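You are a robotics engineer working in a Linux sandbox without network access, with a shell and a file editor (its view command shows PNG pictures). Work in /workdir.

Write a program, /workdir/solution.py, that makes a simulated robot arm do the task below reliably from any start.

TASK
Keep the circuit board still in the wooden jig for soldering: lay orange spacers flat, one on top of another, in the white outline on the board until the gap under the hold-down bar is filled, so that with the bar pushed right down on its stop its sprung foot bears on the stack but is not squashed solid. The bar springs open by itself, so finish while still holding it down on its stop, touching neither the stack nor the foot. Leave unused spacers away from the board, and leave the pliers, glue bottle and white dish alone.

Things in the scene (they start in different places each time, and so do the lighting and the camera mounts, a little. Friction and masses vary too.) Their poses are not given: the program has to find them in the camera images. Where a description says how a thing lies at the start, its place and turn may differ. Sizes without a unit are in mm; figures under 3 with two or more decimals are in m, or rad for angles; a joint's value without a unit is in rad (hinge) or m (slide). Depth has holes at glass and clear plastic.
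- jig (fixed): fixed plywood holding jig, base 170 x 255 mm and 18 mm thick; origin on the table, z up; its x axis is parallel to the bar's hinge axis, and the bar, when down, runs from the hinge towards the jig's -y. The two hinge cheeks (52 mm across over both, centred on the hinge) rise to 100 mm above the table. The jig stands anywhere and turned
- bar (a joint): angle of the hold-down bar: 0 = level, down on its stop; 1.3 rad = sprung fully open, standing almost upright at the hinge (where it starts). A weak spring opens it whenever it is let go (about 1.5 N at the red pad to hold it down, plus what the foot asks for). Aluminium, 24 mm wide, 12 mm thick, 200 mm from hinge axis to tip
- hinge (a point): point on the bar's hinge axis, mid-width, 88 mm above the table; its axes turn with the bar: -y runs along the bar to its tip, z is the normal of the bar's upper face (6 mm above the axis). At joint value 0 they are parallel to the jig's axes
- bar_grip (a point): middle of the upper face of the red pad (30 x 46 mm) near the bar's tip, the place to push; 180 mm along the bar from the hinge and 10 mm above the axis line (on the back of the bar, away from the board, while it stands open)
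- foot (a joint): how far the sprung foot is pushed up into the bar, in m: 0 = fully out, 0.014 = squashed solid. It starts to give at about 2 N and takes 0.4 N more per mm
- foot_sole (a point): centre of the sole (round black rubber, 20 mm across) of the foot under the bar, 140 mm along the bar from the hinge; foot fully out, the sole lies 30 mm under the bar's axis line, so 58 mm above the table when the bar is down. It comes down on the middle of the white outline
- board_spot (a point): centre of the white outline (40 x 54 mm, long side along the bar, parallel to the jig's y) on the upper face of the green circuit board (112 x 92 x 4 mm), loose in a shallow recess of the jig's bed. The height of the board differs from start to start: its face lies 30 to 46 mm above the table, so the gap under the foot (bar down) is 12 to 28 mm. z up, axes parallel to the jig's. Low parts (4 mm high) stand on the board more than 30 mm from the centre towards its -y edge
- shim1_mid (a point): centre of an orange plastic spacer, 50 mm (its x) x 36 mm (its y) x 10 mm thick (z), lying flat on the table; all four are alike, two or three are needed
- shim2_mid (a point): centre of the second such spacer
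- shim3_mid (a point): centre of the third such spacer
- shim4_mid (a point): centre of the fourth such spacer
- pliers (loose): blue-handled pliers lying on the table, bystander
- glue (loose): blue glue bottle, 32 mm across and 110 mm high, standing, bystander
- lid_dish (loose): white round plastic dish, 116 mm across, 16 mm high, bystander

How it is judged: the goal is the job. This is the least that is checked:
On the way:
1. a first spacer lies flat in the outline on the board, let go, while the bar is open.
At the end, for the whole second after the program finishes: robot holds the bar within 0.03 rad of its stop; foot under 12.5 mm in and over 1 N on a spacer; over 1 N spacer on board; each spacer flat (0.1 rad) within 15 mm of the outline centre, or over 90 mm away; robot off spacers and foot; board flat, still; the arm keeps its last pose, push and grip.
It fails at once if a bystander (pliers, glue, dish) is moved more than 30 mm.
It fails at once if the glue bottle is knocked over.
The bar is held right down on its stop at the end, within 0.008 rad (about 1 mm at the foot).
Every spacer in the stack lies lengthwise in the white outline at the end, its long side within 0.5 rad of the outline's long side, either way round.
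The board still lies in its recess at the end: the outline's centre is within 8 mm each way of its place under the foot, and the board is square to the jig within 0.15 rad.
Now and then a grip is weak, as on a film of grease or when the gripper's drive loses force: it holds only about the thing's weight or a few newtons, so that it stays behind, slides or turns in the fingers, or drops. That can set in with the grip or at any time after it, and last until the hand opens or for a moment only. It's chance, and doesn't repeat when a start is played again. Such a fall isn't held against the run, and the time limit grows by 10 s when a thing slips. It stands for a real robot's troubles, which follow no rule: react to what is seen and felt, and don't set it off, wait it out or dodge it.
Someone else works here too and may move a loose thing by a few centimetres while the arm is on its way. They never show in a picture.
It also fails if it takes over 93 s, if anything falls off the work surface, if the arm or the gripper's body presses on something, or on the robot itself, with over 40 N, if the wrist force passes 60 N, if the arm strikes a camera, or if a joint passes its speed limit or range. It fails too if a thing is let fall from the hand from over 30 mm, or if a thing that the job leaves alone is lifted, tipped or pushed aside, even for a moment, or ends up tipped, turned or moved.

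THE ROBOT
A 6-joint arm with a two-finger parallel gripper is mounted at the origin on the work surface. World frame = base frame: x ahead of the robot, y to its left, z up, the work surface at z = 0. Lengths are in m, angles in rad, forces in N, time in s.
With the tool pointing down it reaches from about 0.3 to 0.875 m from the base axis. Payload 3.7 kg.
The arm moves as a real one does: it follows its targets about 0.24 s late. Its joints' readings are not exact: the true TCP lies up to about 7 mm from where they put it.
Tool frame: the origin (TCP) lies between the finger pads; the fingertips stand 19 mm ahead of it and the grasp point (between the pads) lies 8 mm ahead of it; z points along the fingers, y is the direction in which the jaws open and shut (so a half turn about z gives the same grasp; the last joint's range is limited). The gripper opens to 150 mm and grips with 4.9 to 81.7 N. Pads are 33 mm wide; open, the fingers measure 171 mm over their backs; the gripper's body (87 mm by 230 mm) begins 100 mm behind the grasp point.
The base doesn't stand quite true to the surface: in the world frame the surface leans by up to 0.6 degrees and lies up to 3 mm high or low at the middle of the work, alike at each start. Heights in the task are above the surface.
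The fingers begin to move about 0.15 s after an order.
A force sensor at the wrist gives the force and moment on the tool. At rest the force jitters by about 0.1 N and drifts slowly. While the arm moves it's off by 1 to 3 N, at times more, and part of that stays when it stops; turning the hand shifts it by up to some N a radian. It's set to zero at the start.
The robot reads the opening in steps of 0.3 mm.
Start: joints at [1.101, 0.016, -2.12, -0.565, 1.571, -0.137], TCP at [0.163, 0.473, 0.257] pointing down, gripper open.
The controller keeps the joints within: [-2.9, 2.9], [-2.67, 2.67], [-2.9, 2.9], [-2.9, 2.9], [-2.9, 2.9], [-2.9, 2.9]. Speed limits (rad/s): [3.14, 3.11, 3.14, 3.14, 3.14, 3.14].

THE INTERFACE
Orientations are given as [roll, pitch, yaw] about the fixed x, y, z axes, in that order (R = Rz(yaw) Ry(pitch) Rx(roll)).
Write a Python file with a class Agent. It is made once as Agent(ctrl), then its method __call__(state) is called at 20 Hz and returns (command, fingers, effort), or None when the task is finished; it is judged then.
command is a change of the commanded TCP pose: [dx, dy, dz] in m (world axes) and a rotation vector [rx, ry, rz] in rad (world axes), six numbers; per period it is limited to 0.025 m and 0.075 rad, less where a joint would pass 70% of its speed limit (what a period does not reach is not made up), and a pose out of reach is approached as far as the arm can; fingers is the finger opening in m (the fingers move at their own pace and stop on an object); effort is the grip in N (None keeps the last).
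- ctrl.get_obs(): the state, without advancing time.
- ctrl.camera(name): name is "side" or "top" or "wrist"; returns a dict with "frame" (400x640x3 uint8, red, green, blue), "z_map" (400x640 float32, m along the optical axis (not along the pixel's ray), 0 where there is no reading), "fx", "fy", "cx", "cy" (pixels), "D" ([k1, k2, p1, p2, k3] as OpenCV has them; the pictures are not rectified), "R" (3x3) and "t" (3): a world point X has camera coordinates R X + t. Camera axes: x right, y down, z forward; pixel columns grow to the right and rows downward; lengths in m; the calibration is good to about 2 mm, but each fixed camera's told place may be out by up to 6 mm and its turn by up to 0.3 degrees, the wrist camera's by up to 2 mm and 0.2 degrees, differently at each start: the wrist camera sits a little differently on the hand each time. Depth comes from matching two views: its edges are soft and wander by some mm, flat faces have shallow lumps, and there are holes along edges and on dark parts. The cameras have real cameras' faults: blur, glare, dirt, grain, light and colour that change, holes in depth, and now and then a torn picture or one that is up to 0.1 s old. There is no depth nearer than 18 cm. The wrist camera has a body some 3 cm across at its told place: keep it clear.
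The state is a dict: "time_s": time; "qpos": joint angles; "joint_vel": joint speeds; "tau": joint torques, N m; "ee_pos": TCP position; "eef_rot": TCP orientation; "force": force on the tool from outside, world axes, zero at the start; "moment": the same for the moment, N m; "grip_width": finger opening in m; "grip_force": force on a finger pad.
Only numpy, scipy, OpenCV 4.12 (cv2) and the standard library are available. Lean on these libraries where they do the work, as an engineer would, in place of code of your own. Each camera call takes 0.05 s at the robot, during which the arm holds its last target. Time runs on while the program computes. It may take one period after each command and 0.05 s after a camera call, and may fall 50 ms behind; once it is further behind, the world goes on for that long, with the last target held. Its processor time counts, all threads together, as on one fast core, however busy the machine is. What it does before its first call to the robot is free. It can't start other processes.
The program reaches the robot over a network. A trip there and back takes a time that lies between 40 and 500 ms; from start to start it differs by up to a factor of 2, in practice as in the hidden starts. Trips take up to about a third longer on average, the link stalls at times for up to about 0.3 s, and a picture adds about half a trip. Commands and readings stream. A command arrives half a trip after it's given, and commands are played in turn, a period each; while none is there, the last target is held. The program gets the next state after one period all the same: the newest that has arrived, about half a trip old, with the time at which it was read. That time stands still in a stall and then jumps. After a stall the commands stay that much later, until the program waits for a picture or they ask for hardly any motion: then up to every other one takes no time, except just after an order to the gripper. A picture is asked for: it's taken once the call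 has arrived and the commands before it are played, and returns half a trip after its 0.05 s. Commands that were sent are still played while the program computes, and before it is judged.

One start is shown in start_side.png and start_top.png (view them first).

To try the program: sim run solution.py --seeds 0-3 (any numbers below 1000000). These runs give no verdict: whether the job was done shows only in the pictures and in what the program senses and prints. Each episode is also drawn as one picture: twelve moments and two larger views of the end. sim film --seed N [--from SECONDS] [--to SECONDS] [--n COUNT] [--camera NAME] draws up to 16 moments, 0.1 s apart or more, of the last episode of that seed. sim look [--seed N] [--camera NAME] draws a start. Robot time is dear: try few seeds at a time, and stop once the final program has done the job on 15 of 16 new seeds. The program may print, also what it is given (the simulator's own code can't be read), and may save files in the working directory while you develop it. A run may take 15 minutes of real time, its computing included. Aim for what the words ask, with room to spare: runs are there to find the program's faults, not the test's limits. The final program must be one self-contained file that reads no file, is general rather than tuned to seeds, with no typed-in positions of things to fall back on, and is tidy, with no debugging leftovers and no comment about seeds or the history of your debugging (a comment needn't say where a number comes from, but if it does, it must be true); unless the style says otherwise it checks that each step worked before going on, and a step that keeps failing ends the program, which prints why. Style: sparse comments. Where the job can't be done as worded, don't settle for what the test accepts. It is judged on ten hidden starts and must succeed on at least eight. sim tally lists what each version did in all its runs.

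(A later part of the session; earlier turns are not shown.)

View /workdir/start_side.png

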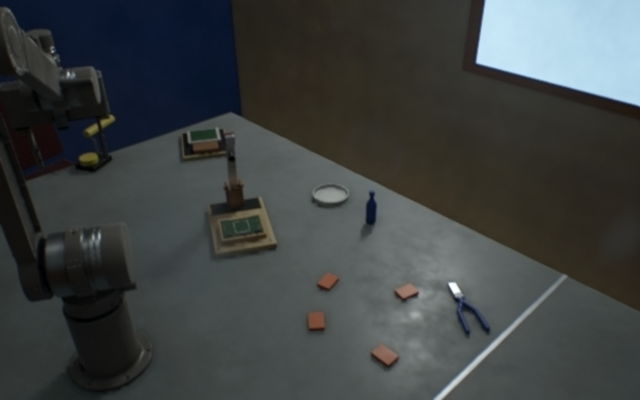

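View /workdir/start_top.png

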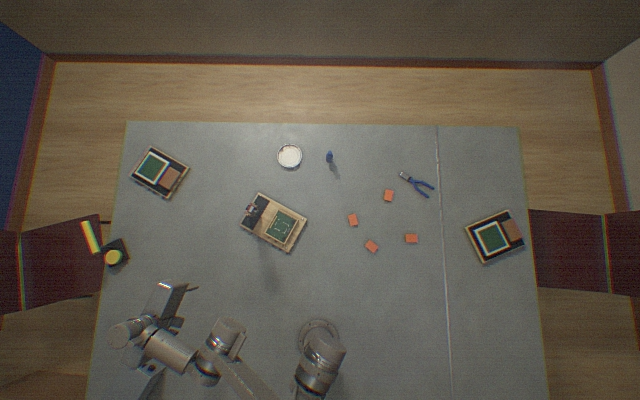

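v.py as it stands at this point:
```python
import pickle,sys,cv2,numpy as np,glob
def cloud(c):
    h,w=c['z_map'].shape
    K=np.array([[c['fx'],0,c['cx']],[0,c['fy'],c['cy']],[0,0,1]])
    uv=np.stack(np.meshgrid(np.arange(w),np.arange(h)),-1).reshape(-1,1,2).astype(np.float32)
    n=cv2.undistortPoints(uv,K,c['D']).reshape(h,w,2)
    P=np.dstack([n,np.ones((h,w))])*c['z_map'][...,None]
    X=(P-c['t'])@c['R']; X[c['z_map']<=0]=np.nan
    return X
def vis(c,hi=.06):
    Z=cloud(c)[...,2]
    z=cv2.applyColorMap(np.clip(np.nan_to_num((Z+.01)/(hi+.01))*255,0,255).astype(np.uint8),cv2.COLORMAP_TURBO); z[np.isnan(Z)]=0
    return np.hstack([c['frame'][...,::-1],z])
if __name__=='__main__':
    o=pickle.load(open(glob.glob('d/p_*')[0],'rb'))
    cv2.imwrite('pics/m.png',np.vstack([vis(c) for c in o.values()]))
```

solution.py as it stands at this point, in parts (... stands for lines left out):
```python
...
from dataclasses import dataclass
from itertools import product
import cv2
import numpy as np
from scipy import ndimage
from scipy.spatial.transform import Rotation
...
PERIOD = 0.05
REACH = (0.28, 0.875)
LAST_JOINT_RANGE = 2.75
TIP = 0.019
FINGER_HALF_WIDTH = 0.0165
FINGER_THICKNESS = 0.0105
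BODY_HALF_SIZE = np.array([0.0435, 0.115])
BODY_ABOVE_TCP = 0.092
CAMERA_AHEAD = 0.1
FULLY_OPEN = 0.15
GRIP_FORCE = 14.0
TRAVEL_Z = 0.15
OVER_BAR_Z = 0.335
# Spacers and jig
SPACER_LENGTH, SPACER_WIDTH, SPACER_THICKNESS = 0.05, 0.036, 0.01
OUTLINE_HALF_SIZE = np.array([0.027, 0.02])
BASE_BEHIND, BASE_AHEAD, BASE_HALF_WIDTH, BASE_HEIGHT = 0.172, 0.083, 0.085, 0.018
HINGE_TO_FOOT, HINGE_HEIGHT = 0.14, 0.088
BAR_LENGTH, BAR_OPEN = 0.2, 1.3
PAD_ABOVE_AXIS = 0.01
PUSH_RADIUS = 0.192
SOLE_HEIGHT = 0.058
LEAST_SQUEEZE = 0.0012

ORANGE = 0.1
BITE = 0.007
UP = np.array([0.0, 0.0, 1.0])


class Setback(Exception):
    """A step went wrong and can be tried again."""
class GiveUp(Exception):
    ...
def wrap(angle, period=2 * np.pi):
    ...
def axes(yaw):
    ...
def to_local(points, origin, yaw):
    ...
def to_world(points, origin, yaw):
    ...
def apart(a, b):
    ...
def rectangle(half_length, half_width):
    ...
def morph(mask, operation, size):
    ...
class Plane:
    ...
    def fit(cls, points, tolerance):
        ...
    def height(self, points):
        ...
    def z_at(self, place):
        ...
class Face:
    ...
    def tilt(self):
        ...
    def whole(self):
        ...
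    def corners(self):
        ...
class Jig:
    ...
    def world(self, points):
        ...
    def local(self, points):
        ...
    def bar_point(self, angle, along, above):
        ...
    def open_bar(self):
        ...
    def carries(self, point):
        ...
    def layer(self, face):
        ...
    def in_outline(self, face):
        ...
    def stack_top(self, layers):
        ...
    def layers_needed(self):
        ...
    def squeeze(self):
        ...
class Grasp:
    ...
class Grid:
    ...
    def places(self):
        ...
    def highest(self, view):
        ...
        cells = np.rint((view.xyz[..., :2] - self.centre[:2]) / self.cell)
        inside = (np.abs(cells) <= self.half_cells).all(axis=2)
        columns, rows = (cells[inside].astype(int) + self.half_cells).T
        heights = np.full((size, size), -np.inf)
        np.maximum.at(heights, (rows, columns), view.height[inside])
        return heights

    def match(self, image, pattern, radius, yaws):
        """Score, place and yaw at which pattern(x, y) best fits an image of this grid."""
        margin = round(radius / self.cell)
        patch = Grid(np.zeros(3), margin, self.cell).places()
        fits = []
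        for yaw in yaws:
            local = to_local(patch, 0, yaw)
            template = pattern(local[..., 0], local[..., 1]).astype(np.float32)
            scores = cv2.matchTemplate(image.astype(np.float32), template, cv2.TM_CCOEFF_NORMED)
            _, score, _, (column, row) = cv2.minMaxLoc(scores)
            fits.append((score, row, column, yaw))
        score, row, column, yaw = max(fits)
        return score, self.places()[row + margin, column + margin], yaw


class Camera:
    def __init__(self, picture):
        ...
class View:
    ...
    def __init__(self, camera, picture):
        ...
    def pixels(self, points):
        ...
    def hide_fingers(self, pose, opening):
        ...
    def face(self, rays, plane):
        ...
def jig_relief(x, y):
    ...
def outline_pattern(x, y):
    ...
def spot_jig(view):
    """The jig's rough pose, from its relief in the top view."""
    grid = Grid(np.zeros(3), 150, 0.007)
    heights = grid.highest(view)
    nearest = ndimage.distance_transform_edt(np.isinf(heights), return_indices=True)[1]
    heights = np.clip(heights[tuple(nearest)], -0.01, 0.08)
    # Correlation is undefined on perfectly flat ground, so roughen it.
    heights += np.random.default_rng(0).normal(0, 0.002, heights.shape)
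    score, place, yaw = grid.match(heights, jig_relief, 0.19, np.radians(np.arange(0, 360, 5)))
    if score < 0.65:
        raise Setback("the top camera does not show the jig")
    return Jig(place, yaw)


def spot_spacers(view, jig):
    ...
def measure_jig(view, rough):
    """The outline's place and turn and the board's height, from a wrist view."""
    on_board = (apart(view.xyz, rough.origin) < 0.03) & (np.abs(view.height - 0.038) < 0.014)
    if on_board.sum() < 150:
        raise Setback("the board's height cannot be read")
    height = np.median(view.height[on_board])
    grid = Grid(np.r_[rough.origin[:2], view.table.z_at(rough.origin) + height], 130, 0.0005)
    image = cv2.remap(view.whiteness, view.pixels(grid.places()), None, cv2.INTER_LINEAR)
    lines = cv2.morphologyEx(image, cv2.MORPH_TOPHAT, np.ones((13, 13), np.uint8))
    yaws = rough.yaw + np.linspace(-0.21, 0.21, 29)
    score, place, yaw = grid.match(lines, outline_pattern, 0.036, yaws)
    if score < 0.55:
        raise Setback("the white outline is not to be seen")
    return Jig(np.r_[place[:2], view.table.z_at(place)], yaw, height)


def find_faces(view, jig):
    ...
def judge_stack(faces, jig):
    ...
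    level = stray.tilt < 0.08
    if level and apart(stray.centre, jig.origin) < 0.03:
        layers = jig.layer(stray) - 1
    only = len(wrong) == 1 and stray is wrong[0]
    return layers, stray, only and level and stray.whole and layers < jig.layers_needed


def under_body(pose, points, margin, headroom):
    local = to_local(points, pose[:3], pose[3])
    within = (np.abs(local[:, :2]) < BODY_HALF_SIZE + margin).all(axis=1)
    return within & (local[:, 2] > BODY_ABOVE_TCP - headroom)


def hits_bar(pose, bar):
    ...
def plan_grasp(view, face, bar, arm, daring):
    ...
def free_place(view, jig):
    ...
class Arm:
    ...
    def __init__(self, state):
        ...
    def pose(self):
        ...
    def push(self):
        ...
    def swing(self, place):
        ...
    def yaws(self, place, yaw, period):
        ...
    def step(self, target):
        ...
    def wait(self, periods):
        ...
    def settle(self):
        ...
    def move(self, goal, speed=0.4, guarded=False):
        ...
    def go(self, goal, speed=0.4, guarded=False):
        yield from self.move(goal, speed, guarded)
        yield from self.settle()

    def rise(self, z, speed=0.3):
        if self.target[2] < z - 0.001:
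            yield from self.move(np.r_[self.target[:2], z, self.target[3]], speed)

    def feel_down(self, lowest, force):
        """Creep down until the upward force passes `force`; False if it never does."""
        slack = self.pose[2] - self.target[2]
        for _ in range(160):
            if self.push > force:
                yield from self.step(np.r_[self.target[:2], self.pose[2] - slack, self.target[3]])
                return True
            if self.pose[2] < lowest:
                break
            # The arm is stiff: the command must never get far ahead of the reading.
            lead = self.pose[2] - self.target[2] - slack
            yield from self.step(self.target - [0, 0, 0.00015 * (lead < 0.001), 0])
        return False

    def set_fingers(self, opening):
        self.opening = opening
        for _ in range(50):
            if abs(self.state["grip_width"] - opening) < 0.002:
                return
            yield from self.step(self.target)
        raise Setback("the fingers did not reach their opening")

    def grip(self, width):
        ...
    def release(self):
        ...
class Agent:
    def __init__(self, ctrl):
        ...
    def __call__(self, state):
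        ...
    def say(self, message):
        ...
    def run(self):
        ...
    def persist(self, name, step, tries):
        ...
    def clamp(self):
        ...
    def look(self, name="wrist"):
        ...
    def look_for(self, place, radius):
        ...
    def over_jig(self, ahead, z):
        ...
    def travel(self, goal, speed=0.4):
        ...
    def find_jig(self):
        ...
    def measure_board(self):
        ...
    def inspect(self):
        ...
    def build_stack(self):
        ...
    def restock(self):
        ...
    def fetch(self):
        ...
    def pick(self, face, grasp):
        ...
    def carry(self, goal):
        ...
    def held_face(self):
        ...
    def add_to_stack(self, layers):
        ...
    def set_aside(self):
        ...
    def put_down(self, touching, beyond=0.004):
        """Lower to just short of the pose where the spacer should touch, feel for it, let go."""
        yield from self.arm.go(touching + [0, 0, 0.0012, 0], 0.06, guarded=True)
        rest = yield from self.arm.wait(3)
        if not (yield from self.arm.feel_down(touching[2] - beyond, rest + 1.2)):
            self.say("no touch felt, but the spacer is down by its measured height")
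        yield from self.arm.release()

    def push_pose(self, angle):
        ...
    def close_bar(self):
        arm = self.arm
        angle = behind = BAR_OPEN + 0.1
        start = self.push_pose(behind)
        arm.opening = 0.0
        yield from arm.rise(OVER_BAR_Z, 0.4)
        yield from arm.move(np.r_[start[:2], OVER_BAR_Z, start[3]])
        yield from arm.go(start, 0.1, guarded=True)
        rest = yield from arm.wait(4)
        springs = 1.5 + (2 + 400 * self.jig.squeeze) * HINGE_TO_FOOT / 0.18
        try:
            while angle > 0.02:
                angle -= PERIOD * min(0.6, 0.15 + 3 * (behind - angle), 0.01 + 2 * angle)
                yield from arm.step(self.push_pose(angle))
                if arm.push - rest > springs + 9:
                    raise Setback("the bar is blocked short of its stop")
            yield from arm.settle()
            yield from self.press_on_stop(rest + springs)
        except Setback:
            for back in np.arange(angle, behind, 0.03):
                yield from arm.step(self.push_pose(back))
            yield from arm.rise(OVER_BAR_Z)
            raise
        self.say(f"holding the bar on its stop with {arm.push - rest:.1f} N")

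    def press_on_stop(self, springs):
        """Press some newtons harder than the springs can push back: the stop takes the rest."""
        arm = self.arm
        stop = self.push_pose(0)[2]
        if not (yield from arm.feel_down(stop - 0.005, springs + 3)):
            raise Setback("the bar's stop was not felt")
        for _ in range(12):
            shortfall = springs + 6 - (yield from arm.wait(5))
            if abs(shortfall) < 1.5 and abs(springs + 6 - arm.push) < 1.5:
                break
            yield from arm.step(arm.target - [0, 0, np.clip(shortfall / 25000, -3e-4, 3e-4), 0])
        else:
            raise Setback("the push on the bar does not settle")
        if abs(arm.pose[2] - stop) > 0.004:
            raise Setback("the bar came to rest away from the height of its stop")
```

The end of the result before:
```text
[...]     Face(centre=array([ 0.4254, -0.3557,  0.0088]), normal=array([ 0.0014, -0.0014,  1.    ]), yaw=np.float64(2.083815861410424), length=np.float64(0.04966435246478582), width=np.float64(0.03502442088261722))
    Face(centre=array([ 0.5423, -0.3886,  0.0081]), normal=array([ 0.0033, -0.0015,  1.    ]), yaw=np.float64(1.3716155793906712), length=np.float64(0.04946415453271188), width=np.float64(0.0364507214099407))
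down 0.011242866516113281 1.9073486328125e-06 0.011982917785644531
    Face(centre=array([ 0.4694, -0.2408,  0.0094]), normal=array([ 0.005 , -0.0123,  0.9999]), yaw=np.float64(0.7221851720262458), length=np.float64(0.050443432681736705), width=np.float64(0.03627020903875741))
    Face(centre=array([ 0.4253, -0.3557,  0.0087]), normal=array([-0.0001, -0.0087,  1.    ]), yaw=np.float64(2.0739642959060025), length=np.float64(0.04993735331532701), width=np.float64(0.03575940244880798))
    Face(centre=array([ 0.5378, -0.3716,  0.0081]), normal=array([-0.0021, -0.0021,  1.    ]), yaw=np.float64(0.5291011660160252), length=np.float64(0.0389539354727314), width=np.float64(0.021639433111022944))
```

```bash
cd /workdir; python3 - <<'E'
s=open('solution.py').read()
s=s.replace("def match(self, image, pattern, radius, yaws):","def match(self, image, pattern, radius, yaws, allowed):")
s=s.replace("""        fits = []
        for yaw in yaws:""","""        mask = allowed[margin:-margin, margin:-margin].astype(np.uint8)
        fits = []
        for yaw in yaws:""")
s=s.replace("cv2.minMaxLoc(scores)","cv2.minMaxLoc(scores, mask)")
s=s.replace("""    score, place, yaw = grid.match(heights, jig_relief, 0.19, np.radians(np.arange(0, 360, 5)))
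""","""    near_tall = ndimage.distance_transform_edt(heights < 0.07) * grid.cell < HINGE_TO_FOOT + 0.02
    yaws = np.radians(np.arange(0, 360, 5))
    score, place, yaw = grid.match(heights, jig_relief, 0.19, yaws, near_tall)
""")
s=s.replace("""    score, place, yaw = grid.match(lines, outline_pattern, 0.036, yaws)
""","""    near = apart(grid.places(), rough.origin) < 0.03
    score, place, yaw = grid.match(lines, outline_pattern, 0.036, yaws, near)
""")
open('solution.py','w').write(s)
E
cat > tail.py <<'E'

import pickle, os
np.set_printoptions(precision=4,suppress=True,linewidth=200)
_A=Agent
_js=judge_stack
def judge_stack(faces,jig):
    for f in faces:
        if apart(f.centre,jig.origin)<0.12: print('         face',np.round(1000*jig.local(f.centre),1),'yaw %.3f tilt %.3f size %.1f %.1f'%(wrap(f.yaw-jig.yaw,np.pi),f.tilt,f.length*1e3,f.width*1e3))
    return _js(faces,jig)
class Cw:
    def __init__(s,c): s.c=c; s.n=None; s.k=0
    def get_obs(s): return s.c.get_obs()
    def camera(s,name):
        p=s.c.camera(name)
        if s.n is None:
            s.n='d/r%06d'%(abs(p['t'][0])*1e8%1e6); os.makedirs(s.n,exist_ok=True); print(s.n)
            for f in os.listdir(s.n): os.remove(s.n+'/'+f)
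        j=s.a.jig
        pickle.dump((name,p,s.a.arm.state,j and (j.origin,j.yaw,j.board_height)),open('%s/%02d.pkl'%(s.n,s.k),'wb')); s.k+=1
        return p
class Agent(_A):
    def __init__(s,c):
        w=Cw(c); w.a=s; super().__init__(w); s.f=None
    def __call__(s,st):
        r=super().__call__(st)
        if s.ctrl.n:
            s.f=s.f or open(s.ctrl.n+'/log.txt','w',buffering=1)
            s.f.write(' '.join('%.4f'%x for x in np.r_[st['time_s'],s.arm.target,s.arm.pose,st['force'],st['grip_width'],st['grip_force']])+'\n')
        if r is None and s.jig:
            print('         end: off stop %.1f mm'%(1e3*(s.arm.pose[2]-s.push_pose(0)[2])),st['force']); s.ctrl.camera('wrist'); s.ctrl.camera('side')
        return r
E
cat > dbg.sh <<'E'
cat solution.py tail.py > dbg.py; sim run dbg.py --seeds $1
E
time sh dbg.sh 8
```

```text
seed 8: ran (58.71 s, 0.33 s of it while the program computed)
  peaks (forces smoothed over 0.04 s; joint_speed as a share of its limit): {'wrist_N': 13.92, 'joint_speed': 0.44}; upsets: ['shim1 was moved 16 mm at 6.6 s']
  printed:
    d/r102862
      4.5 s  board 36.8 mm high: 3 spacers will push the foot in by 8.8 mm
      5.7 s  0 in the outline, fetching another
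             face [-1.1  0.9 46.7] yaw -0.003 tilt 0.010 size 50.0 35.7
     19.1 s  1 in the outline, fetching another
             face [-1.3  0.1 56.6] yaw -0.003 tilt 0.019 size 50.5 37.7
     33.5 s  2 in the outline, fetching another
             face [-1.4  0.4 66.6] yaw 0.003 tilt 0.018 size 50.7 36.9
     48.2 s  3 in the outline, the gap is filled
     57.1 s  holding the bar on its stop with 11.1 N
             end: off stop -2.3 mm [-4.1264 -3.0126 11.3193]
seed 8 drawn, picture: /workdir/pics/film_12_8.png
1 run

real	0m43.288s
user	0m0.031s
sys	0m0.009s
```

View /workdir/pics/film_12_8.png

```bash
cd /workdir; awk '$1>50.5' d/r102862/log.txt | awk '$1>53.4||NR%3==0{print $1,$4,$8,$10,$11,$12}'; cat > sheet.py <<'E'
import sys,pickle,glob,cv2,numpy as np
from solution import *
fs=sorted(glob.glob('d/r%s/*.pkl'%sys.argv[1]))
if len(sys.argv)>2: fs=[f for f in fs if float(sys.argv[2])<=pickle.load(open(f,'rb'))[2]['time_s']<=float(sys.argv[3])]
T=[]
for f in fs:
    n,p,st,j=pickle.load(open(f,'rb')); im=p['frame'][...,::-1]; im=np.clip(im*(100/im.mean()),0,255).astype(np.uint8).copy()
    if n=='wrist':
        v=View(Camera(p),p); v.hide_fingers(np.r_[st['ee_pos'],st['eef_rot'][2]],st['grip_width'])
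        for F in find_faces(v,Jig(*j)): cv2.polylines(im,[np.rint(v.pixels(F.corners)).astype(np.int32)],True,(0,255,0) if F.whole else (255,0,255))
    cv2.putText(im,'%s %.1f m%d'%(f[-6:-4],st['time_s'],p['frame'].mean()),(5,25),0,.8,(0,255,255),2); T.append(cv2.resize(im,(448,280),interpolation=cv2.INTER_AREA))
while len(T)%4: T.append(T[0]*0)
cv2.imwrite('pics/m.png',np.vstack([np.hstack(T[i:i+4]) for i in range(0,len(T),4)]))
E
python3 sheet.py 102862
```

View /workdir/pics/m.png

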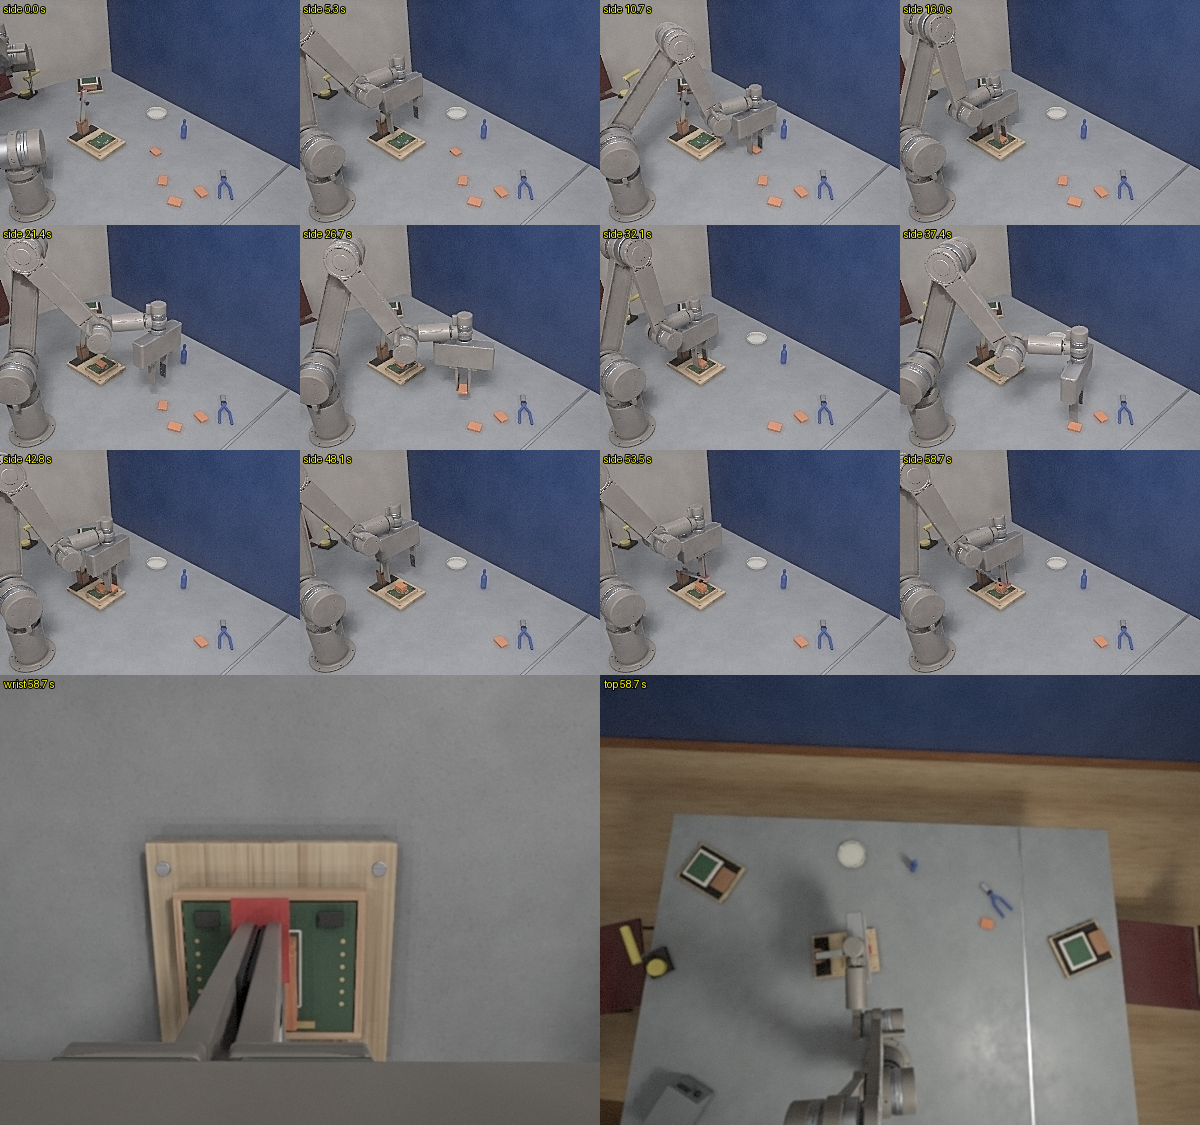

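```text
50.6333 0.2983 0.3002 1.2294 2.8649 0.1309
50.7750 0.2983 0.2994 1.4643 3.2631 0.2050
50.9250 0.2982 0.2990 1.4720 2.8403 0.1596
51.0833 0.2973 0.2988 1.3108 2.9324 -0.0485
51.2333 0.2958 0.2977 1.4211 3.8369 -0.3182
51.3750 0.2927 0.2969 1.5005 2.8534 -0.4675
51.5250 0.2873 0.2959 2.1268 3.6567 0.4478
51.6750 0.2805 0.2932 0.1569 5.0452 0.9837
51.8333 0.2722 0.2882 0.7201 3.7614 -0.4176
51.9833 0.2627 0.2818 0.4866 2.8374 0.1918
52.1333 0.2518 0.2738 1.5585 4.0544 0.6777
52.2833 0.2398 0.2652 0.6089 3.6353 1.1104
52.4333 0.2268 0.2546 0.9628 4.0129 1.0492
52.5833 0.2127 0.2426 1.4638 4.1751 0.8301
52.7333 0.1979 0.2297 0.9091 4.0878 0.8248
52.8833 0.1823 0.2159 0.5523 3.6187 0.0151
53.0333 0.1662 0.2013 1.7963 3.8444 2.0615
53.1750 0.1530 0.1867 1.1498 1.6750 0.5485
53.3333 0.1432 0.1703 1.1470 3.0563 0.4615
53.4250 0.1381 0.1617 1.7729 2.1815 1.6286
53.4833 0.1360 0.1569 1.7322 2.8475 0.8311
53.5250 0.1340 0.1536 0.7447 2.9402 1.7686
53.5833 0.1323 0.1495 1.0166 3.4861 1.2242
53.6333 0.1307 0.1464 1.0165 4.0177 0.3486
53.6750 0.1293 0.1439 1.7935 3.7071 0.6435
53.7250 0.1280 0.1413 1.7632 3.3589 0.3070
53.7833 0.1269 0.1385 2.1320 2.1570 0.0260
53.8250 0.1258 0.1367 2.1836 2.2445 0.4716
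53.8833 0.1249 0.1345 1.7054 1.6807 0.7700
53.9250 0.1240 0.1330 1.0564 1.8900 0.8378
53.9750 0.1233 0.1314 1.8174 2.1879 0.5869
54.0333 0.1226 0.1297 0.9358 2.0335 0.7471
54.0750 0.1220 0.1287 0.9841 2.3451 2.6645
54.1250 0.1214 0.1275 -0.0024 2.0372 2.2501
54.1833 0.1209 0.1263 0.3755 1.7465 3.3817
54.2333 0.1209 0.1254 0.0852 2.0926 3.2048
54.2833 0.1209 0.1245 -0.0036 1.9383 3.2902
54.3250 0.1209 0.1239 -0.5241 1.7085 3.8460
54.3750 0.1209 0.1232 -0.5173 2.0641 3.9508
54.4250 0.1209 0.1226 -0.4297 2.2539 3.8209
54.4833 0.1209 0.1221 -0.3275 2.0990 4.0484
54.5333 0.1208 0.1218 -0.3115 1.8192 3.8415
54.5750 0.1206 0.1217 -0.5087 1.7767 3.9601
54.6333 0.1205 0.1215 -0.0860 1.7830 4.0589
54.6833 0.1203 0.1215 -0.5465 1.8161 3.8651
54.7333 0.1202 0.1214 -0.5968 1.6701 4.1991
54.7750 0.1200 0.1213 -0.7524 1.8340 4.2722
54.8333 0.1199 0.1212 -0.6554 1.7270 4.3190
54.8833 0.1197 0.1210 -0.6237 1.4359 4.6062
54.9333 0.1196 0.1209 -0.8129 1.4116 4.5244
54.9750 0.1194 0.1207 -0.5536 1.4250 4.2034
55.0333 0.1193 0.1206 -0.5765 1.0217 4.4284
55.0750 0.1191 0.1205 -0.2916 0.8284 4.4409
55.1333 0.1190 0.1203 -0.4926 0.6715 4.5438
55.1833 0.1188 0.1201 -0.5894 0.4058 4.3932
55.2333 0.1187 0.1200 -0.2655 0.5678 4.7792
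55.2833 0.1185 0.1198 -0.5460 0.3452 5.0404
55.3333 0.1184 0.1197 -0.5445 0.1357 5.0063
55.3833 0.1182 0.1195 -0.5597 -0.1282 4.8914
55.4250 0.1181 0.1194 -0.6012 -0.1770 5.1746
55.4750 0.1179 0.1192 -0.3388 -0.0011 5.0146
55.5333 0.1178 0.1191 -0.3895 -0.2839 4.6701
55.5833 0.1176 0.1189 -0.2657 -0.5614 5.0735
55.6333 0.1175 0.1188 -0.4868 -0.9398 5.0800
55.6833 0.1173 0.1186 -0.3946 -1.1264 5.0790
55.7333 0.1172 0.1185 -0.2862 -1.1841 5.2148
55.7833 0.1170 0.1183 -0.3861 -1.3662 5.0967
55.8333 0.1169 0.1182 -0.5406 -1.4041 5.3780
55.8833 0.1167 0.1180 -0.5853 -1.2591 5.2734
55.9333 0.1166 0.1179 -0.5634 -1.4077 5.4459
55.9833 0.1164 0.1177 -0.5435 -1.0899 5.4375
56.0333 0.1163 0.1176 -0.5105 -1.4351 5.8557
56.0833 0.1161 0.1174 -0.4204 -1.7245 5.7690
56.1333 0.1160 0.1173 -0.5523 -1.7920 5.6603
56.1833 0.1158 0.1171 -0.5748 -1.8301 5.8730
56.2333 0.1157 0.1170 -0.7779 -1.7731 6.0888
56.2750 0.1155 0.1169 -0.8294 -1.8228 6.1359
56.3333 0.1154 0.1167 -1.1406 -2.1231 6.3019
56.3750 0.1152 0.1166 -1.1427 -2.1212 6.6564
56.3750 0.1151 0.1166 -1.1427 -2.1212 6.6564
56.3750 0.1149 0.1166 -1.1427 -2.1212 6.6564
56.3750 0.1148 0.1166 -1.1427 -2.1212 6.6564
56.5833 0.1146 0.1161 -2.2460 -2.4961 7.9090
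56.6333 0.1145 0.1160 -2.2001 -2.4793 8.4514
56.6833 0.1143 0.1159 -2.4948 -2.5153 8.6346
56.7333 0.1142 0.1159 -2.5364 -2.5584 8.6888
56.7833 0.1149 0.1158 -2.6335 -2.6764 9.0381
56.8333 0.1149 0.1157 -2.7746 -2.7270 9.3601
56.8833 0.1149 0.1156 -3.2446 -2.7590 9.9215
56.9250 0.1149 0.1155 -3.2951 -2.9186 10.0387
56.9833 0.1149 0.1154 -3.6378 -2.6197 10.2346
57.0333 0.1149 0.1153 -3.9174 -2.9244 11.0938
57.0833 0.1149 0.1151 -4.1264 -3.0126 11.3193
```

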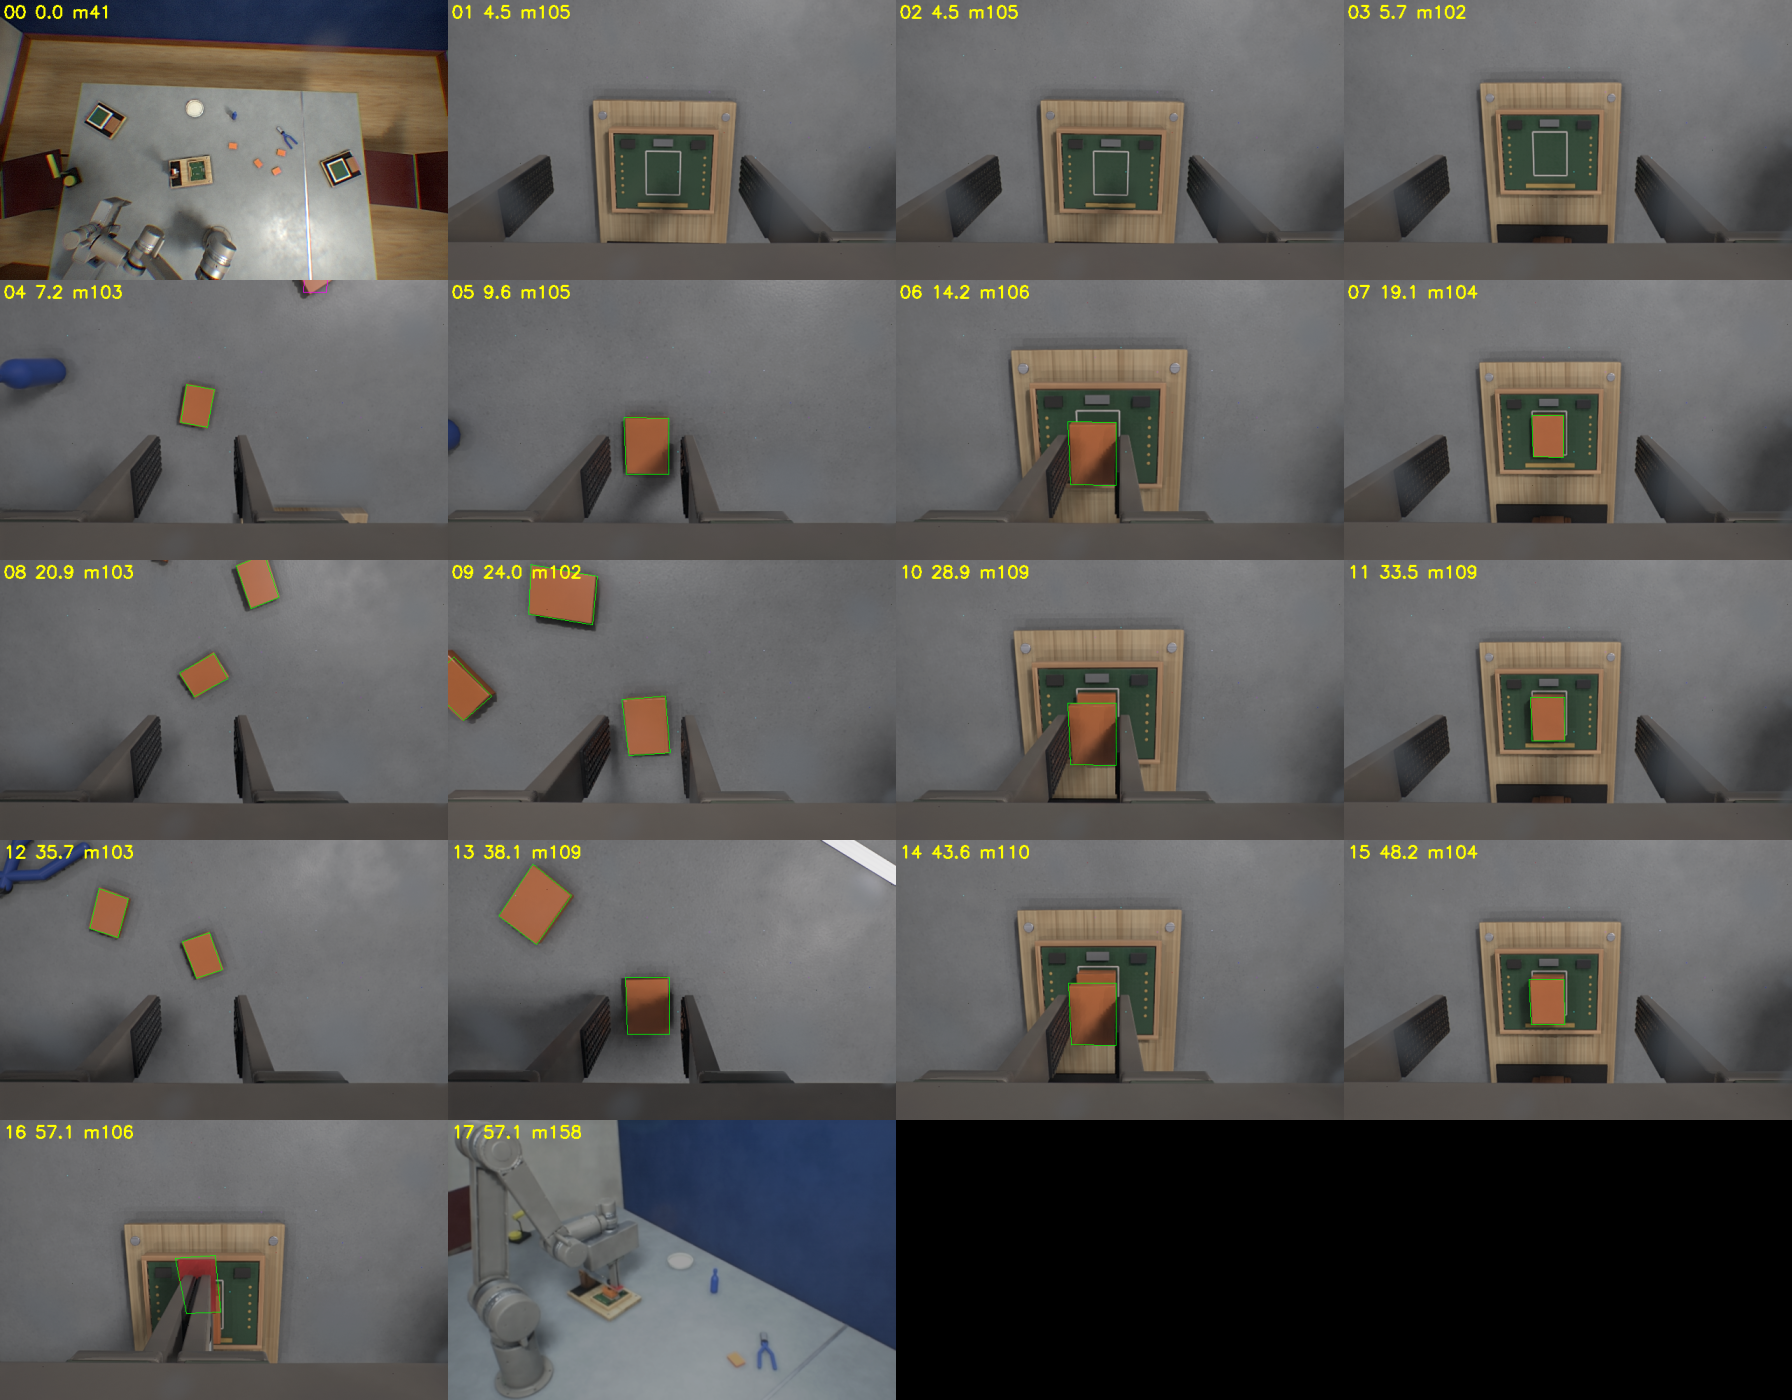

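```bash
cd /workdir; cat > t4.py <<'E'
from solution import *
import pickle
np.set_printoptions(precision=1,suppress=True,linewidth=200)
n,p,st,j=pickle.load(open('d/r102862/16.pkl','rb')); j=Jig(*j); v=View(Camera(p),p); L=j.local(v.xyz)
print(v.height[196:236:2,240:320:5]*1e3); print(L[196:236:2,280,0]*1e3+140)
print(np.nanmedian(v.height[(abs(L[...,0])<.025)&(abs(abs(L[...,1])-.04)<.008)&(v.height<.05)]))
z=cv2.applyColorMap(np.clip(np.nan_to_num((v.height-.085)/.025)*255,0,255).astype(np.uint8),cv2.COLORMAP_TURBO)
cv2.imwrite('pics/m.png',cv2.resize(np.hstack([p['frame'][170:300,200:360,::-1],z[170:300,200:360]]),None,fx=4,fy=4,interpolation=0))
E
python3 t4.py; awk '$1>9.5&&$1<12||$1>14&&$1<18{print $1,$4,$8,$10,$11,$12,$13,$14}' d/r102862/log.txt | awk 'NR%2'
```

View /workdir/pics/m.png

```text
[[ 35.7  34.7  35.5  35.8  36.8  37.2  35.8  35.6  36.4  36.7  39.8  39.3  36.4  37.2  36.1  36.6]
 [ 37.6  35.9  37.2   nan   nan   nan   nan  46.9   nan   nan  62.6   nan   nan   nan  35.3  35.7]
 [  nan   nan   nan  95.2  95.8  95.6  94.7  93.3  90.7  88.   91.3  94.8  92.1  82.5  36.   36.2]
 [  nan   nan   nan  96.1  94.1  95.8  95.4  96.6  96.1  95.8  96.3  95.7  96.3  91.8  34.9  34.8]
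 [  nan   nan   nan  96.9  95.1  95.3  98.   96.3  96.8  96.5  94.9  96.8  96.3  93.   36.4  35.9]
 [  nan   nan   nan  95.4  95.8  95.6  94.3  96.7  94.8  96.5  95.8  96.3  95.7  94.7  38.5  38.1]
 [  nan   nan   nan  96.1  95.9  96.9  96.4  95.2  95.8  95.9  95.7  95.   96.3  95.1  38.1  38.5]
 [  nan   nan   nan  95.3  95.2  94.9  96.   96.5  96.5  96.7  95.7  96.   96.7  95.3  38.6   nan]
 [  nan   nan   nan  95.8  96.3  95.4  95.6  95.8  96.1  94.8  95.6  96.2  95.1  95.9  37.2  37. ]
 [  nan   nan   nan  97.4  95.7  95.1  95.7  95.8  96.9  95.7  96.4  95.5  95.8  96.9  37.6  36.5]
 [  nan   nan   nan  96.1  95.7  96.3  96.   94.9  96.3  95.8  96.2  95.6  96.3  96.2  37.8  38.3]
 [  nan   nan   nan   nan  95.8  95.4  97.2  96.2  95.7  96.6  96.7  95.9  95.4  95.7  36.9  37. ]
 [  nan   nan   nan   nan  95.8  96.9  97.   96.8  96.5  96.7  98.8  99.6  97.   96.5  36.9  36.1]
 [  nan   nan   nan  96.4  96.5 100.1  98.1  98.1  97.1  97.7 102.1 104.1  97.9  96.   37.6  36.9]
 [  nan   nan   nan  95.7   nan 102.6 103.  101.8   nan 101.4 104.  104.8   nan  95.4  35.8  37.2]
 [  nan   nan   nan   nan   nan 106.4 107.3 103.5   nan   nan 107.3 107.1 102.1  95.   36.2  35.7]
 [  nan   nan   nan   nan 110.  109.7 110.4 108.1   nan   nan 109.2 109.4   nan  95.   37.8  36.4]
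 [  nan   nan   nan   nan 113.8 113.2 115.1 110.4   nan   nan 112.4 113.    nan  95.4  37.1  37.6]
 [  nan   nan   nan   nan 117.7 117.8 116.5 113.2   nan   nan 116.  115.9   nan  94.2  37.3  36.2]
 [  nan   nan   nan   nan 121.  120.8 118.7 117.7   nan   nan 118.5 118.8 109.7  94.4  40.9  37.4]]
[190.9   nan 201.4 201.6 200.7 199.1 198.2 197.2 196.  195.1 193.8 192.5 191.5 190.6   nan   nan   nan   nan   nan   nan]
0.03698705260223959
9.5083 0.0401 0.0422 1.1472 3.6843 0.1989 0.0557 0.0000
9.6167 0.0397 0.0417 1.5450 3.0658 0.1568 0.0557 0.0000
9.8500 0.0377 0.0408 1.4538 3.1718 0.0065 0.0557 0.0000
9.9500 0.0341 0.0405 1.6868 3.1672 0.4544 0.0557 0.0000
10.0583 0.0294 0.0397 1.4856 3.4087 -0.0368 0.0557 0.0000
10.1583 0.0250 0.0379 1.1805 3.3055 0.1892 0.0557 0.0000
10.2583 0.0222 0.0347 2.1014 3.3992 0.1967 0.0557 0.0000
10.3583 0.0210 0.0305 1.6770 3.5148 -0.0240 0.0557 0.0000
10.4583 0.0210 0.0266 1.3305 3.4078 -0.4044 0.0557 0.0000
10.5583 0.0210 0.0237 1.3516 3.2526 -0.1670 0.0557 0.0000
10.6583 0.0210 0.0223 1.5302 3.4999 0.3779 0.0557 0.0000
10.7583 0.0210 0.0218 1.4322 3.1726 -0.0317 0.0557 0.0000
10.8583 0.0210 0.0216 1.4880 3.0796 0.0682 0.0557 0.0000
10.9500 0.0210 0.0215 1.6208 3.1409 0.1708 0.0527 0.0000
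11.0167 0.0210 0.0214 1.7403 3.3982 0.1023 0.0435 0.0000
11.0167 0.0210 0.0214 1.7403 3.3982 0.1023 0.0435 0.0000
11.2583 0.0210 0.0214 1.3151 3.3083 1.4311 0.0358 13.9832
11.3583 0.0210 0.0214 1.1545 3.0608 1.7750 0.0358 13.9834
11.4583 0.0260 0.0214 1.0359 3.2408 2.5366 0.0358 13.9844
11.5583 0.0376 0.0214 0.9373 3.3773 2.9755 0.0358 13.9857
11.6583 0.0557 0.0214 1.3819 3.2258 1.3094 0.0358 13.9826
11.7583 0.0756 0.0225 1.6953 3.5380 -0.4596 0.0358 13.9787
11.8583 0.0954 0.0294 1.5494 3.1532 -1.1410 0.0358 13.9789
11.9500 0.1152 0.0413 2.5904 3.2546 -0.5934 0.0358 13.9785
14.0583 0.0962 0.0971 0.9722 3.6810 -0.3732 0.0358 13.9785
14.1583 0.0958 0.0969 0.8349 3.0175 -0.4600 0.0358 13.9787
14.3833 0.0934 0.0966 1.4112 3.3293 -0.1940 0.0358 13.9787
14.4917 0.0890 0.0965 1.3451 3.1928 -0.0834 0.0358 13.9787
14.5917 0.0832 0.0957 1.4929 3.4412 0.3541 0.0358 13.9785
14.6833 0.0775 0.0936 0.7998 2.9257 -0.1805 0.0358 13.9786
14.7500 0.0717 0.0912 1.4074 3.4612 -0.5954 0.0358 13.9786
14.8833 0.0664 0.0847 0.7527 2.8215 -1.6712 0.0358 13.9784
14.9917 0.0630 0.0800 0.8195 3.7429 0.4558 0.0358 13.9789
15.0917 0.0616 0.0763 1.7402 3.6860 -0.1305 0.0358 13.9788
15.1917 0.0616 0.0715 1.0211 3.4670 -1.0024 0.0358 13.9782
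15.2917 0.0616 0.0671 1.6008 3.8350 -0.4725 0.0358 13.9795
15.3917 0.0616 0.0641 0.9077 3.6016 -0.7061 0.0358 13.9787
15.4917 0.0616 0.0628 1.4190 3.3131 0.0575 0.0358 13.9790
15.5917 0.0616 0.0625 0.9067 3.5366 -0.2838 0.0358 13.9785
15.6917 0.0616 0.0623 1.3577 3.1008 -0.3769 0.0358 13.9786
15.7917 0.0614 0.0622 1.2297 3.1069 -0.1967 0.0358 13.9786
15.8917 0.0611 0.0621 1.3012 3.3412 -0.1015 0.0358 13.9784
15.9833 0.0608 0.0620 1.2919 3.1427 -0.3477 0.0358 13.9787
16.0917 0.0605 0.0618 1.0902 3.3082 -0.3058 0.0358 13.9789
16.1917 0.0602 0.0615 1.4670 3.2834 -0.5093 0.0358 13.9785
16.2917 0.0599 0.0612 1.1358 3.2646 -0.3124 0.0358 13.9784
16.3917 0.0596 0.0609 1.0470 3.3152 -0.2263 0.0358 13.9788
16.4917 0.0593 0.0606 1.1935 3.5388 -0.3108 0.0358 13.9784
16.5917 0.0590 0.0603 1.1750 3.1850 0.1272 0.0358 13.9785
16.6917 0.0587 0.0600 1.1694 3.3902 -0.0910 0.0358 13.9786
16.7833 0.0584 0.0598 1.2522 3.5387 0.1565 0.0358 13.9783
16.8833 0.0590 0.0596 0.3101 3.2726 3.8038 0.0358 13.9923
16.9833 0.0590 0.0596 -1.0021 2.9120 8.0221 0.0358 14.0074
17.0833 0.0590 0.0596 -1.1548 2.8037 8.1893 0.0358 14.0086
17.1833 0.0590 0.0595 1.0090 3.4582 0.3176 0.0429 0.0000
17.2917 0.0611 0.0595 1.3280 3.0674 0.1509 0.0492 0.0000
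17.3917 0.0712 0.0593 1.2355 3.2888 0.0592 0.0498 0.0000
17.4917 0.0895 0.0590 1.4303 2.6328 -0.3585 0.0498 0.0000
17.5917 0.1078 0.0605 0.5418 2.9001 -0.8886 0.0498 0.0000
17.6000 0.1180 0.0609 0.3356 2.7845 -0.8205 0.0498 0.0000
17.7917 0.1217 0.0817 2.4644 3.9242 0.7310 0.0498 0.0000
17.8917 0.1283 0.0927 -0.9977 4.1341 -0.2533 0.0498 0.0000
17.9917 0.1350 0.1016 1.0783 3.1793 0.1757 0.0498 0.0000
```

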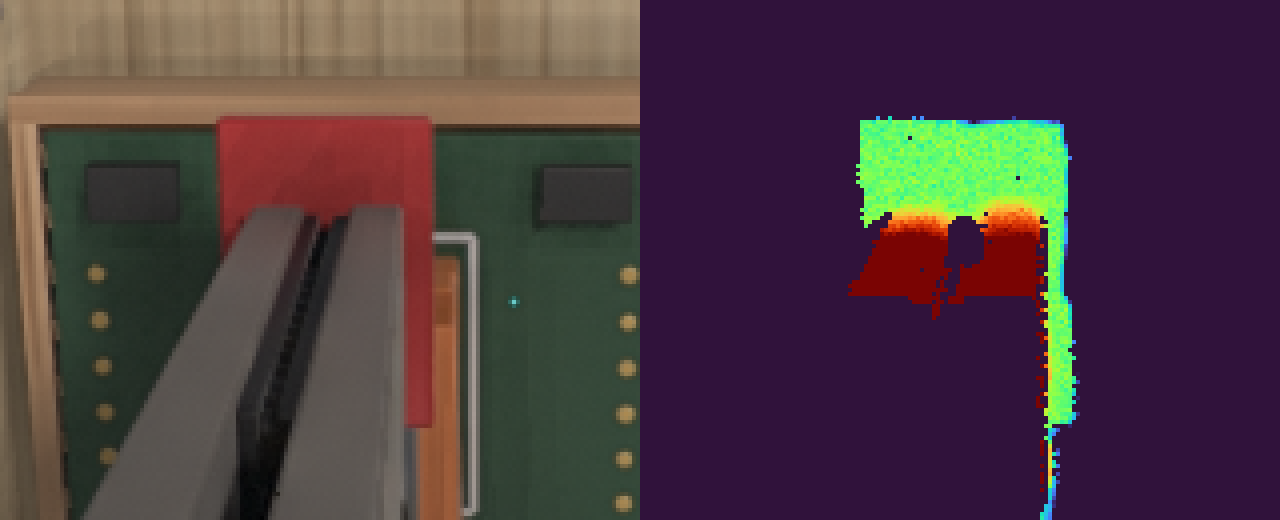

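```bash
cd /workdir; python3 - <<'E'
s=open('solution.py').read()
def rep(a,b):
    global s
    assert s.count(a)==1,a
    s=s.replace(a,b)
def between(a,b,new):
    global s
    i=s.index(a); j=s.index(b,i) if b else len(s); s=s[:i]+new+s[j:]
rep("PUSH_RADIUS = 0.192\n","PUSH_RADIUS = 0.191\nHOLD_ANGLE = -0.003  # the stop gives a little\n")
between("    def feel_down(","    def set_fingers",'''    def creep(self, lowest, felt):
        """Creep down until felt() or the height `lowest`, and stay there; returns felt()."""
        slack = self.pose[2] - self.target[2]
        for _ in range(240):
            found = felt()
            if found or self.pose[2] < lowest:
                break
            # The arm is stiff: the command must never get far ahead of the reading.
            lead = self.pose[2] - self.target[2] - slack
            yield from self.step(self.target - [0, 0, 0.00015 * (lead < 0.0008), 0])
        yield from self.step(np.r_[self.target[:2], self.pose[2], self.target[3]])
        return found

''')
rep("self.arm.feel_down(touching[2] - beyond, rest + 1.2)","self.arm.creep(touching[2] - beyond, lambda: self.arm.push > rest + 1.2)")
rep("touching + [0, 0, 0.0012, 0]","touching + [0, 0, 0.0008, 0]")
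rep("def under_body(",'''def measure_bar(view, jig):
    """The angle of the nearly closed bar, from the height of its pad's tip, or None."""
    x, y, _ = cv2.split(jig.local(view.xyz))
    along, rise = x + HINGE_TO_FOOT, view.height - HINGE_HEIGHT - PAD_ABOVE_AXIS
    pad = ((np.abs(along - BAR_LENGTH) < 0.01) & (np.abs(y) < 0.012) & (np.abs(rise) < 0.015)
           & (view.redness > ORANGE / 2))
    return np.median(rise[pad] / along[pad]) if pad.sum() > 60 else None


def under_body(''')
between("        rest = yield from arm.wait(4)\n        springs",None,'''        rest = yield from arm.wait(4)
        try:
            while angle > 0.02:
                angle -= PERIOD * min(0.6, 0.15 + 3 * (behind - angle), 0.01 + 2 * angle)
                yield from arm.step(self.push_pose(angle))
                if arm.push > rest + BAR_FORCE_LIMIT:
                    raise Setback("the bar is blocked short of its stop")
            yield from arm.settle()
            yield from self.feel_for_stop(rest + BAR_FORCE_LIMIT)
            held_at = yield from self.trim_bar(rest + BAR_FORCE_LIMIT)
        except Setback:
            for back in np.arange(angle, behind, 0.03):
                yield from arm.step(self.push_pose(back))
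            yield from arm.rise(OVER_BAR_Z)
            raise
        seen = "angle not seen" if held_at is None else f"{held_at:.4f} rad"
        self.say(f"holding the bar on its stop: {seen}, {arm.push - rest:.1f} N")

    def bar_angle(self):
        angles = [measure_bar(self.look(), self.jig) for _ in range(3)]
        angles = [angle for angle in angles if angle is not None]
        return np.median(angles) if angles else None

    def feel_for_stop(self, most):
        """Creep until the bar turns stiff, near the height at which its stop should be."""
        arm = self.arm
        yield from arm.wait(6)
        angle = self.bar_angle()
        yield from arm.wait(1)
        if angle is None:
            expected, doubt = self.push_pose(HOLD_ANGLE)[2], 0.0025
        else:
            expected, doubt = arm.pose[2] + (HOLD_ANGLE - angle) * PUSH_RADIUS, 0.0005
        trace = []

        def stiff():
            trace.append((arm.pose[2], arm.push))
            before = [push for z, push in trace if 0.0006 < z - arm.pose[2] < 0.0012]
            due = before and arm.pose[2] < expected + doubt
            return arm.push > (np.mean(before) + 1.2 if due else most)

        if not (yield from arm.creep(expected - doubt, stiff)):
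            if angle is None:
                raise Setback("the bar is neither seen nor felt on its stop")
            self.say("the stop was not felt clearly, going by the bar's measured angle")

    def trim_bar(self, most):
        for _ in range(4):
            if (yield from self.arm.wait(16)) > most:
                break
            angle = self.bar_angle()
            if angle is None or abs(angle - HOLD_ANGLE) < 0.002:
                return angle
            change = np.clip((HOLD_ANGLE - angle) * PUSH_RADIUS, -0.0006, 0.0006)
            yield from self.arm.step(self.arm.target + [0, 0, change, 0])
        raise Setback("the bar does not come to rest on its stop")
''')
rep("LEAST_SQUEEZE = 0.0012\n","LEAST_SQUEEZE = 0.0012\nBAR_FORCE_LIMIT = 16.0\n")
open('solution.py','w').write(s)
t=open('tail.py').read()
t=t.replace("class Cw:",'''_mj=measure_jig
def measure_jig(v,r):
    j=_mj(v,r); x,y,_=cv2.split(j.local(v.xyz))
    print('         jig',j.origin,'yaw %.2f base %.2f board %.2f'%(wrap(j.yaw),1e3*np.median(v.height[(abs(x-.068)<.008)&(abs(y)<.06)]),1e3*j.board_height)); return j
class Cw:''')
open('tail.py','w').write(t)
E
time sh dbg.sh 0-3
```

```text
seed 0: ran (44.48 s, 0.33 s of it while the program computed)
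  peaks (forces smoothed over 0.04 s; joint_speed as a share of its limit): {'wrist_N': 7.99, 'joint_speed': 0.43}
  printed:
    d/r030125
             jig [ 0.432   0.1275 -0.001 ] yaw -1.96 base 18.09 board 39.78
             jig [ 0.432   0.1275 -0.001 ] yaw -1.96 base 18.01 board 39.66
      3.9 s  board 39.7 mm high: 2 spacers will push the foot in by 1.7 mm
      5.1 s  0 in the outline, fetching another
             face [-0.1  0.  49.5] yaw -0.003 tilt 0.004 size 49.8 35.7
     17.9 s  1 in the outline, fetching another
             face [-1.5  0.8 59.6] yaw -0.004 tilt 0.005 size 51.0 37.3
     32.8 s  2 in the outline, the gap is filled
     42.5 s  holding the bar on its stop: -0.0047 rad, 6.2 N
             end: off stop -0.4 mm [-3.2429 -7.0535  6.4198]
seed 1: ran (30.42 s, 0.28 s of it while the program computed)
  peaks (forces smoothed over 0.04 s; joint_speed as a share of its limit): {'wrist_N': 7.63, 'joint_speed': 0.56}
  printed:
    d/r451091
             jig [ 0.431   0.2085 -0.0003] yaw -0.91 base 18.01 board 43.25
             jig [ 0.431   0.209  -0.0003] yaw -0.91 base 17.95 board 43.21
      4.0 s  board 43.2 mm high: 2 spacers will push the foot in by 5.2 mm
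             face [ 58.4 -39.2  17.5] yaw 1.482 tilt 0.042 size 42.1 12.8
             face [ 59.6 -36.6  17.6] yaw 1.569 tilt 0.061 size 43.0 13.3
      5.2 s  taking up a spacer that lies wrong
      5.2 s  building the stack: the fingers cannot get at the spacer that lies wrong
             face [ 59.1 -20.9  17.5] yaw 1.570 tilt 0.052 size 74.5 12.5
             face [ 58.7 -26.4  17.6] yaw 1.570 tilt 0.061 size 60.9 11.6
      5.7 s  taking up a spacer that lies wrong
      5.7 s  building the stack: the fingers cannot get at the spacer that lies wrong
             face [ 58.9 -26.4  17.7] yaw -1.513 tilt 0.021 size 62.3 13.5
             face [ 59.5 -35.9  17.7] yaw 1.570 tilt 0.031 size 43.6 13.4
      6.2 s  taking up a spacer that lies wrong
      6.2 s  building the stack: the fingers cannot get at the spacer that lies wrong
             face [ 58.6 -22.3  17.6] yaw -1.517 tilt 0.043 size 71.3 13.7
             face [ 58.5 -37.5  17.8] yaw 1.533 tilt 0.039 size 44.9 13.3
             face [57.1  4.  17.5] yaw 1.570 tilt 0.039 size 30.6 13.2
      6.8 s  taking up a spacer that lies wrong
      6.8 s  building the stack: the fingers cannot get at the spacer that lies wrong
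             face [ 59.1 -20.   17.6] yaw -1.571 tilt 0.042 size 74.6 12.5
      7.3 s  0 in the outline, fetching another
     16.4 s  the spacer has turned in the fingers
     28.1 s  building the stack: the arm did not reach its goal
             face [ 58.8 -36.9  17.6] yaw 1.570 tilt 0.066 size 42.0 13.3
             face [58.   0.1 17.4] yaw 1.569 tilt 0.066 size 20.7 9.8
             face [ 57.5 -35.8  17.6] yaw 1.570 tilt 0.054 size 43.0 14.2
             face [58.4  0.9 17.5] yaw 1.569 tilt 0.054 size 22.5 10.7
     28.6 s  taking up a spacer that lies wrong
     28.6 s  building the stack: the fingers cannot get at the spacer that lies wrong
     28.6 s  giving up: building the stack failed 6 times
             end: off stop 42.1 mm [-2.4238  0.8007 -0.1418]
seed 2: ran (61.12 s, 0.35 s of it while the program computed)
  peaks (forces smoothed over 0.04 s; joint_speed as a share of its limit): {'wrist_N': 9.59, 'joint_speed': 0.52}; upsets: ['shim1 was moved 19 mm at 36.8 s']
  printed:
    d/r929143
             jig [ 0.496   0.1375 -0.0013] yaw -1.79 base 17.96 board 32.88
             jig [ 0.496   0.1375 -0.0013] yaw -1.79 base 18.01 board 32.91
      5.1 s  board 32.9 mm high: 3 spacers will push the foot in by 4.9 mm
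      6.2 s  0 in the outline, fetching another
             face [-0.6  0.  42.6] yaw -0.003 tilt 0.013 size 50.5 35.3
     18.7 s  1 in the outline, fetching another
             face [-2.1 -0.  52.7] yaw -0.004 tilt 0.009 size 50.2 35.4
     33.0 s  2 in the outline, fetching another
             face [-1.7  0.5 62.7] yaw -0.004 tilt 0.009 size 51.3 36.7
     47.1 s  3 in the outline, the gap is filled
     59.2 s  holding the bar on its stop: -0.0015 rad, 4.2 N
             end: off stop 0.3 mm [-3.2064 -2.3709  4.2013]
seed 3: stopped at 93.01 s: out of time (93.01 s, 0.33 s of it while the program computed)
  peaks (forces smoothed over 0.04 s; joint_speed as a share of its limit): {'wrist_N': 10.64, 'joint_speed': 0.43}; upsets: ['shim1 was moved 25 mm at 4.0 s']
  printed:
    d/r222588
             jig [ 0.5735  0.048  -0.0013] yaw -1.58 base 18.05 board 37.69
             jig [ 0.5735  0.048  -0.0013] yaw -1.58 base 17.99 board 37.66
      4.5 s  board 37.7 mm high: 3 spacers will push the foot in by 9.7 mm
      5.7 s  0 in the outline, fetching another
     14.8 s  the spacer has turned in the fingers
     31.5 s  0 in the outline, fetching another
     39.6 s  the spacer has turned in the fingers
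     56.2 s  0 in the outline, fetching another
     64.4 s  the spacer has turned in the fingers
     81.4 s  0 in the outline, fetching another
     90.0 s  the spacer has turned in the fingers
seed 0 drawn, picture: /workdir/pics/film_16_0.png
seed 1 drawn, picture: /workdir/pics/film_16_1.png
seed 2 drawn, picture: /workdir/pics/film_16_2.png
seed 3 drawn, picture: /workdir/pics/film_16_3.png
4 run

real	1m22.321s
user	0m0.043s
sys	0m0.018s
```

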